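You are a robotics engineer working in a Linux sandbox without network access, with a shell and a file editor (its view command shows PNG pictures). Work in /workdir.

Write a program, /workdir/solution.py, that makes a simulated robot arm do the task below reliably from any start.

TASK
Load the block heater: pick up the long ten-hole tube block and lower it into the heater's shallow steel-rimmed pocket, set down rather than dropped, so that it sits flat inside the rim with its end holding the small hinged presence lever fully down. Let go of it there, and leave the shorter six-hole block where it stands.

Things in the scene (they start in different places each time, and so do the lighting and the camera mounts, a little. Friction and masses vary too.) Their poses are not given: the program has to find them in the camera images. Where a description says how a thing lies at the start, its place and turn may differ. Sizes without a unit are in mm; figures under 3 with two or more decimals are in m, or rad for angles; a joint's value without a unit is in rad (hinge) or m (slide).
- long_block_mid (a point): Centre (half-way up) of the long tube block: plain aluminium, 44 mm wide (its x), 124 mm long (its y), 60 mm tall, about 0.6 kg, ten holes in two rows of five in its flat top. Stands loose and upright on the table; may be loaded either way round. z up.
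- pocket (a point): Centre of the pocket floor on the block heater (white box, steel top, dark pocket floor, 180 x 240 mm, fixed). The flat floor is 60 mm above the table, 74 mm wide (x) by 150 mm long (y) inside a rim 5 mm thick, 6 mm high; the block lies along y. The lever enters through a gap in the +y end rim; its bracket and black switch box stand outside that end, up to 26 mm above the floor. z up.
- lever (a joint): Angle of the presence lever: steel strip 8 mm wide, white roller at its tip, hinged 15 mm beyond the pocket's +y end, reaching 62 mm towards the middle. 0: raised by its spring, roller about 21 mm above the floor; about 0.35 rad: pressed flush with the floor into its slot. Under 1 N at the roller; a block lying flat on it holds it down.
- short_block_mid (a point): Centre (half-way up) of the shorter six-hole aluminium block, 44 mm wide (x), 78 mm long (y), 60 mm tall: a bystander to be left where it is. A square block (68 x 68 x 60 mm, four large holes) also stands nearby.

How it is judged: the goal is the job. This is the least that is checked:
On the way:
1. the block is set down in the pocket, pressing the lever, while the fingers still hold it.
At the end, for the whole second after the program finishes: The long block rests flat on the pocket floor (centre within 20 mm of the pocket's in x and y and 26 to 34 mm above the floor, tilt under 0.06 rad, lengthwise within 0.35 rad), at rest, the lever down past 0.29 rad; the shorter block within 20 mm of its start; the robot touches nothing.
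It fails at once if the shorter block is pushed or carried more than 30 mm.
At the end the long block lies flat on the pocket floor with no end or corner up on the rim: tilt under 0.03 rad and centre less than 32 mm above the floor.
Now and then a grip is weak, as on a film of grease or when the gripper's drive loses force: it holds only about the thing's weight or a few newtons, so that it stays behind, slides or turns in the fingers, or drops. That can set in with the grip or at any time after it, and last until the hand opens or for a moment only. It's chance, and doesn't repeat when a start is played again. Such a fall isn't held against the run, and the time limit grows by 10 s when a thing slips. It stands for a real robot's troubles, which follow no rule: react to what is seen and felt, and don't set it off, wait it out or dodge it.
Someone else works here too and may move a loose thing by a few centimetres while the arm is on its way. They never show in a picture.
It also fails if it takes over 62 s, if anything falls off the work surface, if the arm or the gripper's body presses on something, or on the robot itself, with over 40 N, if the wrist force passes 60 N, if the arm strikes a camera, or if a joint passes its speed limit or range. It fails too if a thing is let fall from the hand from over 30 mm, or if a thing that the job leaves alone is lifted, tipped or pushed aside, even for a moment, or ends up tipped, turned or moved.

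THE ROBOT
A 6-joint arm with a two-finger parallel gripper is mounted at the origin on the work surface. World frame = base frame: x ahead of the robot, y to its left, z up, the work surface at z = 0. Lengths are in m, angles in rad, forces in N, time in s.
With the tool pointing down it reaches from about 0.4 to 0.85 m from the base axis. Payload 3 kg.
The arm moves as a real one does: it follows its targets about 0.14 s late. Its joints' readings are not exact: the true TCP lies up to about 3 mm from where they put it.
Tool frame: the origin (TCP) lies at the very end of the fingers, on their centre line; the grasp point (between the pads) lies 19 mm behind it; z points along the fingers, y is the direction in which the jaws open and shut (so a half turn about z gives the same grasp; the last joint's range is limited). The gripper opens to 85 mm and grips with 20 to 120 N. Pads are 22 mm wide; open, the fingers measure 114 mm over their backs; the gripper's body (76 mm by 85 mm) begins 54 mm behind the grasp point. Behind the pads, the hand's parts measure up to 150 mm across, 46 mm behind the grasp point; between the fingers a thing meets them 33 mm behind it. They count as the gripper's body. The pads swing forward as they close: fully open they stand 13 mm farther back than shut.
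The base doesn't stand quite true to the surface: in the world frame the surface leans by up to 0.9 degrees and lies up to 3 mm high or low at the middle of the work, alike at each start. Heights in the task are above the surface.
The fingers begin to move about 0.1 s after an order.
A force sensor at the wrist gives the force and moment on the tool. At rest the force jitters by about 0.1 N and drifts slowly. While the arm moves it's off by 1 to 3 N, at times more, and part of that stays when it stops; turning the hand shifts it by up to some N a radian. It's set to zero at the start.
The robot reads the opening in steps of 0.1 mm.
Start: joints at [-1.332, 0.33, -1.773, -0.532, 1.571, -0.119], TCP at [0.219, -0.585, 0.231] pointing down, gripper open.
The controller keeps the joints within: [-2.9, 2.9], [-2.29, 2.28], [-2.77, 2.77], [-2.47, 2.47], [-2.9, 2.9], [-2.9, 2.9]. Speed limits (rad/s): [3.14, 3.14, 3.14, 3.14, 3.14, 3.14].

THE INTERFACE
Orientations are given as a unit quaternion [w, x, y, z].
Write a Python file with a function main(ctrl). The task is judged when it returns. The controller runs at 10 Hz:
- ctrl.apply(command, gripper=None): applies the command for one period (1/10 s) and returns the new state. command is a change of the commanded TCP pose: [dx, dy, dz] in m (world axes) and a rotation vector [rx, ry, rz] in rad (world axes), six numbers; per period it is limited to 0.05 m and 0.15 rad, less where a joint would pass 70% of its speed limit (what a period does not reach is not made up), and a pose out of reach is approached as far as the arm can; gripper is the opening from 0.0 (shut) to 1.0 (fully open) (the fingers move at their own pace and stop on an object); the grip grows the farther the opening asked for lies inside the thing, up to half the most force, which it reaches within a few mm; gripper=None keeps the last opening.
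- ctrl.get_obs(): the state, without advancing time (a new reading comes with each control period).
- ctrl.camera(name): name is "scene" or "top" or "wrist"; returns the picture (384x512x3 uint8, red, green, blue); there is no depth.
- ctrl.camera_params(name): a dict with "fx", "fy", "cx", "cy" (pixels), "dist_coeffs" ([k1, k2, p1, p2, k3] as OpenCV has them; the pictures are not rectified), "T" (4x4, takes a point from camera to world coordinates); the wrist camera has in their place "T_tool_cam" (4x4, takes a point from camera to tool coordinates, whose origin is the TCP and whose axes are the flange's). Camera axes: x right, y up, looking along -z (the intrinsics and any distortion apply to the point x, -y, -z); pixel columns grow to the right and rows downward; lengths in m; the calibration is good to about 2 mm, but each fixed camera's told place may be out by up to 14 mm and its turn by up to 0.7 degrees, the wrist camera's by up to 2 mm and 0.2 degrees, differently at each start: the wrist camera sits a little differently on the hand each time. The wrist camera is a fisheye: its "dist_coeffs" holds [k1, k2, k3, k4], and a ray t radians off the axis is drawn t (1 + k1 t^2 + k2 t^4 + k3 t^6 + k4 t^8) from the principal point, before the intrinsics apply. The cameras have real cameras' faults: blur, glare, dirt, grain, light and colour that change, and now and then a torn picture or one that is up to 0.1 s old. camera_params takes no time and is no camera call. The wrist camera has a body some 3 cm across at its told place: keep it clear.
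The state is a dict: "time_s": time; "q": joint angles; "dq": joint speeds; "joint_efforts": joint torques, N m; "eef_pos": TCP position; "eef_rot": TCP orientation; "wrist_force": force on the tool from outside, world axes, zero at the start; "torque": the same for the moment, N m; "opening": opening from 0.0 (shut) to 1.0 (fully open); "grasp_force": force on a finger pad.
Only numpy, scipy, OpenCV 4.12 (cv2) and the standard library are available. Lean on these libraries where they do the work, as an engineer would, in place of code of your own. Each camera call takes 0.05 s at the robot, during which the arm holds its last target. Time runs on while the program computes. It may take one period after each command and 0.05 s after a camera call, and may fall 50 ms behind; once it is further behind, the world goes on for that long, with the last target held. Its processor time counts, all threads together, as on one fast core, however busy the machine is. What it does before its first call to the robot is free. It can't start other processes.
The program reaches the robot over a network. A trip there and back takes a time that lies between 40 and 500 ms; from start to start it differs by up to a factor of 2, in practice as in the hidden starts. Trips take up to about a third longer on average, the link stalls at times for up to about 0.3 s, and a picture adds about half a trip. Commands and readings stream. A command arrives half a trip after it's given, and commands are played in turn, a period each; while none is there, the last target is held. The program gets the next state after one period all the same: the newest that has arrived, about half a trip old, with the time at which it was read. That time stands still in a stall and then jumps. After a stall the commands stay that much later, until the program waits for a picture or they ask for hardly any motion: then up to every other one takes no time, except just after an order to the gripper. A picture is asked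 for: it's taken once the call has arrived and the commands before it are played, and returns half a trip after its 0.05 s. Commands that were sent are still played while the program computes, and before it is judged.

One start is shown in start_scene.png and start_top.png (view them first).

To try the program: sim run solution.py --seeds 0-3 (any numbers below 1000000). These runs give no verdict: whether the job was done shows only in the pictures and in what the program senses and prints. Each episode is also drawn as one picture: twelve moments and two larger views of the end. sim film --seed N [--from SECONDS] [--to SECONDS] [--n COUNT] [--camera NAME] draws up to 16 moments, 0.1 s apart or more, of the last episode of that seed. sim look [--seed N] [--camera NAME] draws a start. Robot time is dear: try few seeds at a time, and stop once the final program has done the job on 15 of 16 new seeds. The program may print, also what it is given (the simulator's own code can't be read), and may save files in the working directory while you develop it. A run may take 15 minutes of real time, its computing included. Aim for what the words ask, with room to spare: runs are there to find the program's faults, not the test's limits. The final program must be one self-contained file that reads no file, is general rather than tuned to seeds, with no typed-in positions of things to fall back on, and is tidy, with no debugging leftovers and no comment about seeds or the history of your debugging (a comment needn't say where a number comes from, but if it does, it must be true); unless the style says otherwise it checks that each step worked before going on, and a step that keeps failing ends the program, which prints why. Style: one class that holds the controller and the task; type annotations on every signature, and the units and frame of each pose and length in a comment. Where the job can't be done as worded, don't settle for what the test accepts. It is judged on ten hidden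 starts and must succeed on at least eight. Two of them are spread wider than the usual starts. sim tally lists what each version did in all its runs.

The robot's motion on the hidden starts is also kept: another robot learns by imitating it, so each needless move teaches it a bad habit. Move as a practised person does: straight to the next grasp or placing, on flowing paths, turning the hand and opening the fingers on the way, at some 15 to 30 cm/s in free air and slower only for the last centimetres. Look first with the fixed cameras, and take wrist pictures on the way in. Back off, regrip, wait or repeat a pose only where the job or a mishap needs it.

View /workdir/start_scene.png

View /workdir/start_top.png

```bash
cd /workdir; ls -la; sim --help; sim run --help; sim look --help; sim film --help; nproc; python3 -c "import cv2,scipy,numpy;print(cv2.__version__,scipy.__version__,numpy.__version__)"; pip list 2>/dev/null
```

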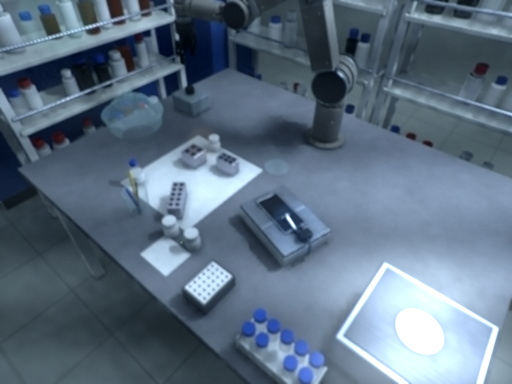

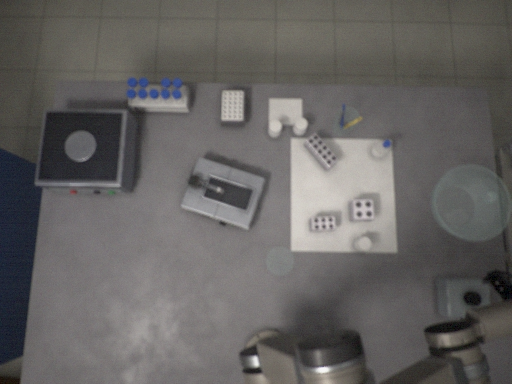

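```text
total 532
drwxr-xr-x  3 agent agent   4096 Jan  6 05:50 .
drwxr-xr-x 23 root  root    4096 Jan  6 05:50 ..
drwxr-xr-x  2 agent agent   4096 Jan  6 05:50 pics
-rw-r--r--  1 agent agent 240351 Jan  1  1970 start_scene.png
-rw-r--r--  1 agent agent 289741 Jan  1  1970 start_top.png
usage: sim [-h] {run,look,film,tally} ...

positional arguments:
  {run,look,film,tally}

options:
  -h, --help            show this help message and exit
usage: sim run [-h] [--seeds SEEDS] [--film] program

positional arguments:
  program

options:
  -h, --help     show this help message and exit
  --seeds SEEDS
  --film
usage: sim look [-h] [--seed SEED] [--camera CAMERA]

options:
  -h, --help       show this help message and exit
  --seed SEED
  --camera CAMERA
usage: sim film [-h] [--seed SEED] [--from START] [--to STOP] [--n N]
                [--camera CAMERA]

options:
  -h, --help       show this help message and exit
  --seed SEED
  --from START
  --to STOP
  --n N
  --camera CAMERA
4
4.12.0 1.16.1 2.3.5
```

```bash
cd /workdir; for s in 1 2 3 4 5 6; do sim look --seed $s --camera top; done; sim look --seed 1 --camera wrist; sim look --seed 1; ls pics; sim tally
```

```text
picture: /workdir/pics/look_1.png
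picture: /workdir/pics/look_2.png
picture: /workdir/pics/look_3.png
picture: /workdir/pics/look_4.png
picture: /workdir/pics/look_5.png
picture: /workdir/pics/look_6.png
picture: /workdir/pics/look_7.png
picture: /workdir/pics/look_8.png
look_1.png
look_2.png
look_3.png
look_4.png
look_5.png
look_6.png
look_7.png
look_8.png
no runs yet
```

```bash
cd /workdir; for s in 7 8 9 10 11 12; do sim look --seed $s --camera top; done; python3 -c "
import cv2,numpy as np
I=[cv2.imread(f'pics/look_{i}.png') for i in [1,2,3,4,5,6,9,10,11,12,13,14]]
print([i.shape for i in I])
cv2.imwrite('m.png',np.vstack([np.hstack(I[i:i+3]) for i in (0,3,6,9)]))
print(cv2.imread('pics/look_8.png').shape)"
```

View /workdir/m.png

View /workdir/pics/look_7.png

```text
picture: /workdir/pics/look_9.png
picture: /workdir/pics/look_10.png
picture: /workdir/pics/look_11.png
picture: /workdir/pics/look_12.png
picture: /workdir/pics/look_13.png
picture: /workdir/pics/look_14.png
[(384, 512, 3), (384, 512, 3), (384, 512, 3), (384, 512, 3), (384, 512, 3), (384, 512, 3), (384, 512, 3), (384, 512, 3), (384, 512, 3), (384, 512, 3), (384, 512, 3), (384, 512, 3)]
(384, 512, 3)
```

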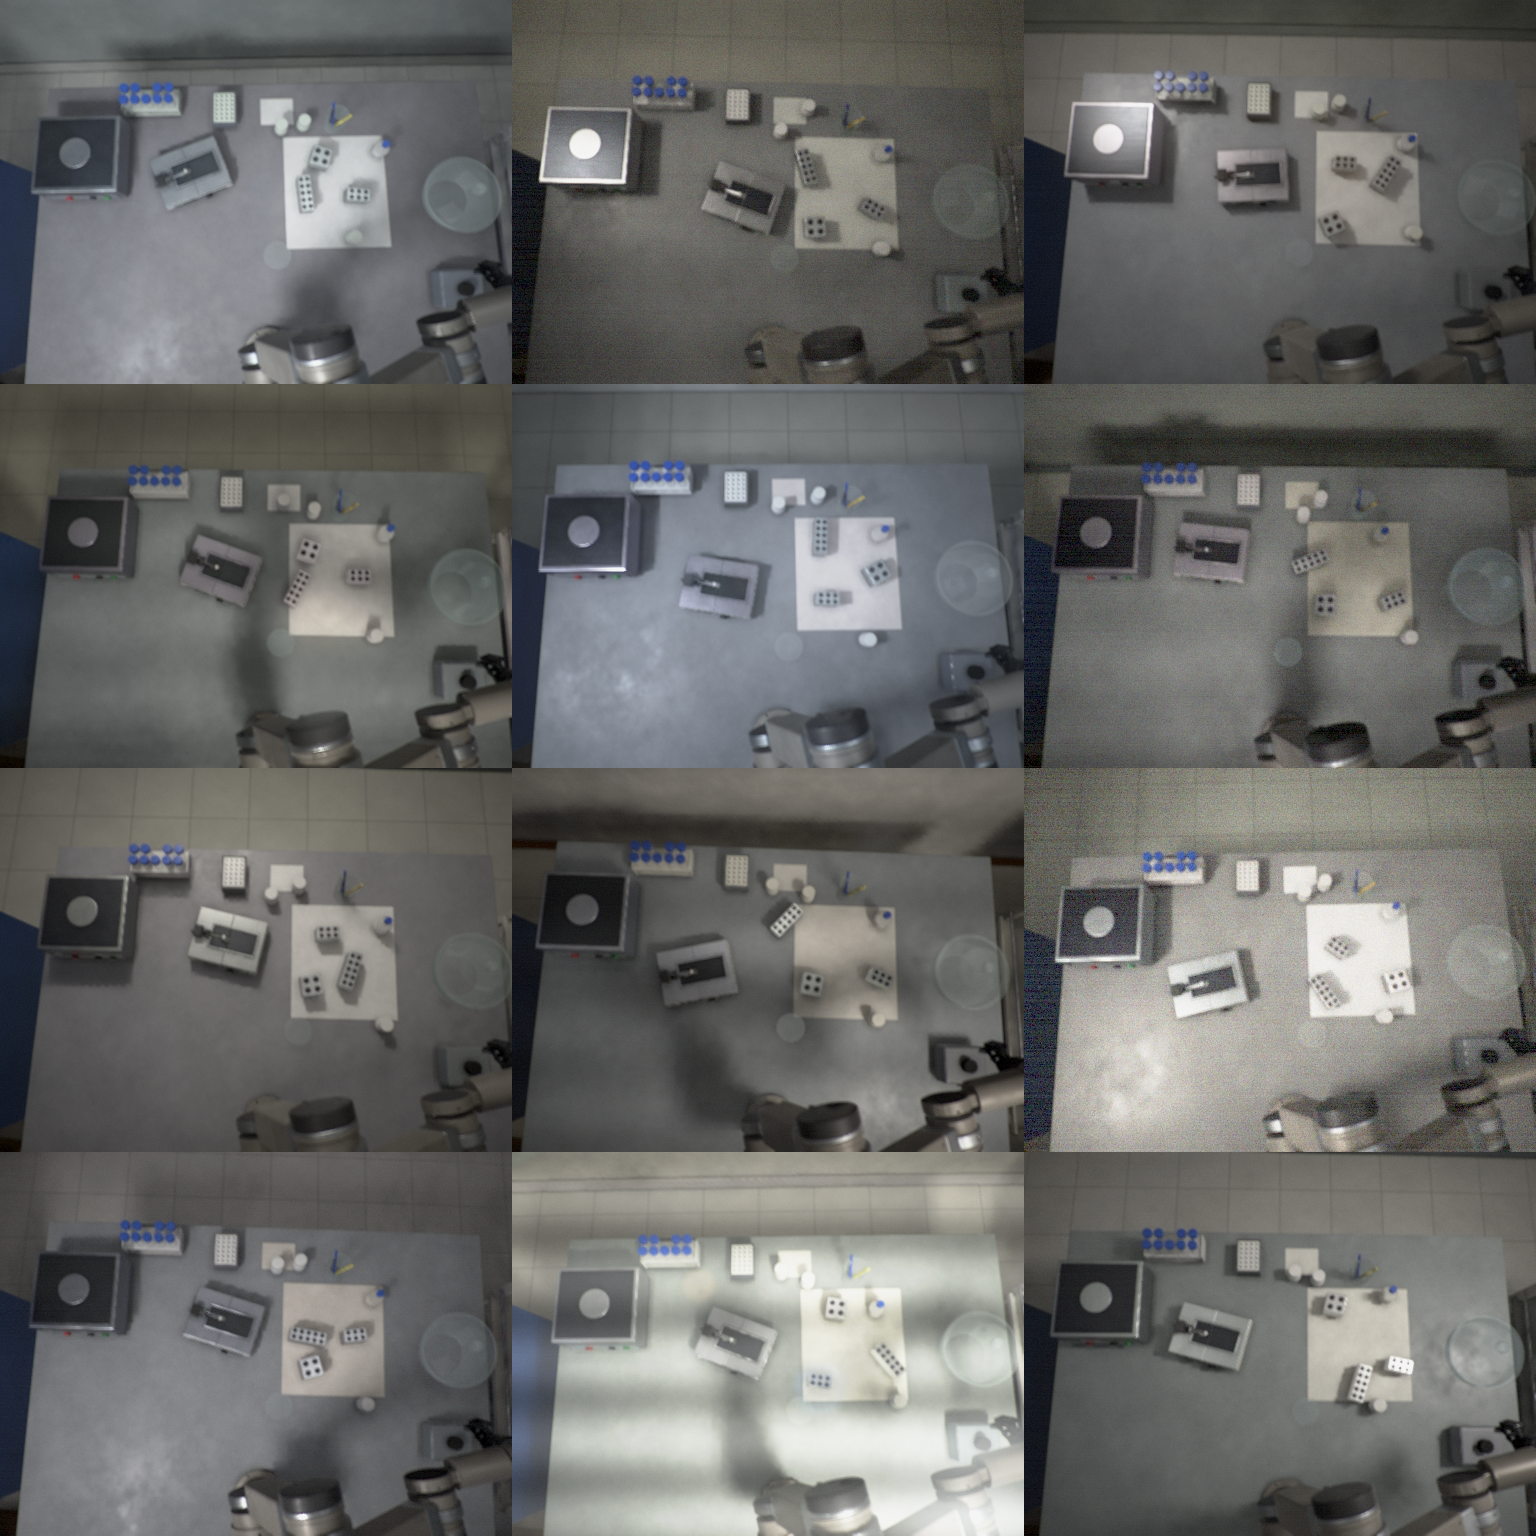

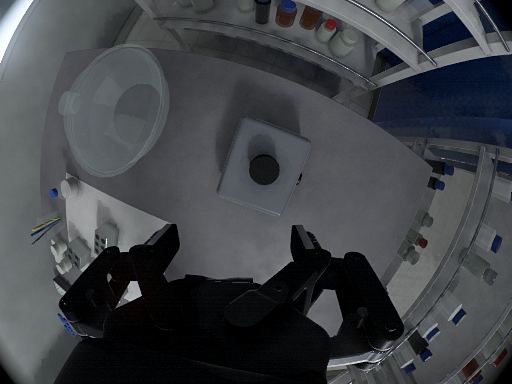

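```bash
cd /workdir; mkdir -p d; cat > probe.py <<'E'
import numpy as np, cv2, pickle, time, os
def main(ctrl):
    np.set_printoptions(precision=4,suppress=True)
    o=ctrl.get_obs(); print(o)
    D={'obs':o}
    for n in ['top','scene','wrist']:
        p=ctrl.camera_params(n); print(n,p)
        D[n]=(p,[ctrl.camera(n) for _ in range(2 if n=='top' else 1)]); print(ctrl.get_obs()['time_s'])
    for i in range(3): print(ctrl.apply([0]*6)['time_s'])
    pickle.dump(D,open(f'/workdir/d/p{time.time():.2f}.pkl','wb'))
E
sim run probe.py --seeds 1-2; ls d pics
```

```text
seed 1: ran (3.56 s)
  peaks (forces smoothed over 0.04 s; joint_speed as a share of its limit): {'wrist_N': 0.02, 'joint_speed': 0.0}
  printed:
    {'time_s': 0.0, 'q': array([-1.3319,  0.3304, -1.7733, -0.5317,  1.5708, -0.119 ]), 'dq': array([-0.0001,  0.0003, -0.0012,  0.0011,  0.0015,  0.001 ]), 'joint_efforts': array([ -0.184 , -49.0157,  23.119 ,  -5.6619,   0.0189,   0.0212]), 'eef_pos': array([ 0.2189, -0.5852,  0.2307]), 'eef_rot': array([-0.0004,  0.8217, -0.57  , -0.0004]), 'wrist_force': array([0., 0., 0.]), 'torque': array([0.0109, 0.0072, 0.0041]), 'grasp_force': 0.0, 'opening': 1.000526932084309}
    top {'fx': 370.9653333333333, 'fy': 371.09866666666665, 'cx': 257.036, 'cy': 191.57466666666667, 'dist_coeffs': array([ 0.0087, -0.0566, -0.0003,  0.0001,  0.0376]), 'T': array([[-0.0199,  0.9841, -0.1767,  0.2971],
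           [-0.9997, -0.0225, -0.0125,  0.0293],
           [-0.0162,  0.1764,  0.9842,  1.2825],
           [ 0.    ,  0.    ,  0.    ,  1.    ]])}
    0.7167
    scene {'fx': 340.576, 'fy': 340.576, 'cx': 255.5, 'cy': 191.5, 'dist_coeffs': array([-0.05,  0.06,  0.  ,  0.  ,  0.  ]), 'T': array([[-0.6032, -0.5687,  0.5592,  1.1316],
           [ 0.7975, -0.4408,  0.412 ,  0.4953],
           [ 0.0122,  0.6945,  0.7194,  0.8508],
           [ 0.    ,  0.    ,  0.    ,  1.    ]])}
    1.2083
    wrist {'fx': 198.0032, 'fy': 198.0832, 'cx': 255.12560000000002, 'cy': 194.24560000000002, 'dist_coeffs': array([-0.0203, -0.0004, -0.0003, -0.0003]), 'T_tool_cam': array([[ 0.0002,  0.9655,  0.2603,  0.0659],
           [ 1.    ,  0.    , -0.0008,  0.0163],
           [-0.0007,  0.2603, -0.9655, -0.1428],
           [ 0.    ,  0.    ,  0.    ,  1.    ]])}
    1.6583
    1.75
    1.8667
    1.9417
seed 2: ran (2.9 s)
  peaks (forces smoothed over 0.04 s; joint_speed as a share of its limit): {'wrist_N': 0.02, 'joint_speed': 0.0}
  printed:
    {'time_s': 0.0, 'q': array([-1.3319,  0.3304, -1.7733, -0.5317,  1.5708, -0.119 ]), 'dq': array([-0.0003, -0.0004,  0.0005,  0.0016,  0.0009, -0.0009]), 'joint_efforts': array([ -0.1889, -49.0357,  23.1069,  -5.6657,  -0.0041,  -0.0163]), 'eef_pos': array([ 0.2189, -0.5852,  0.2307]), 'eef_rot': array([-0.0004,  0.8217, -0.57  , -0.0005]), 'wrist_force': array([0., 0., 0.]), 'torque': array([-0.0002,  0.0016,  0.0012]), 'grasp_force': 0.0, 'opening': 1.000526932084309}
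    top {'fx': 370.9653333333333, 'fy': 371.09866666666665, 'cx': 257.036, 'cy': 191.57466666666667, 'dist_coeffs': array([ 0.0087, -0.0566, -0.0003,  0.0001,  0.0376]), 'T': array([[ 0.0106,  0.9843, -0.176 ,  0.3153],
           [-0.9998,  0.0134,  0.0145,  0.0418],
           [ 0.0167,  0.1758,  0.9843,  1.2984],
           [ 0.    ,  0.    ,  0.    ,  1.    ]])}
    0.4917
    scene {'fx': 340.576, 'fy': 340.576, 'cx': 255.5, 'cy': 191.5, 'dist_coeffs': array([-0.05,  0.06,  0.  ,  0.  ,  0.  ]), 'T': array([[-0.6216, -0.564 ,  0.5436,  1.141 ],
           [ 0.7833, -0.4408,  0.4383,  0.5304],
           [-0.0076,  0.6983,  0.7158,  0.8724],
           [ 0.    ,  0.    ,  0.    ,  1.    ]])}
    0.8167
    wrist {'fx': 198.0032, 'fy': 198.0832, 'cx': 255.12560000000002, 'cy': 194.24560000000002, 'dist_coeffs': array([-0.0203, -0.0004, -0.0003, -0.0003]), 'T_tool_cam': array([[ 0.0002,  0.9655,  0.2603,  0.0659],
           [ 1.    ,  0.    , -0.0008,  0.0163],
           [-0.0007,  0.2603, -0.9655, -0.1428],
           [ 0.    ,  0.    ,  0.    ,  1.    ]])}
    1.1167
    1.2167
    1.3167
    1.4083
seed 1 drawn, picture: /workdir/pics/film_2_1.png
seed 2 drawn, picture: /workdir/pics/film_2_2.png
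2 run
d:
p1799214903.59.pkl
p1799214906.68.pkl

pics:
film_2_1.png
film_2_2.png
look_1.png
look_10.png
look_11.png
look_12.png
look_13.png
look_14.png
look_2.png
look_3.png
look_4.png
look_5.png
look_6.png
look_7.png
look_8.png
look_9.png
```

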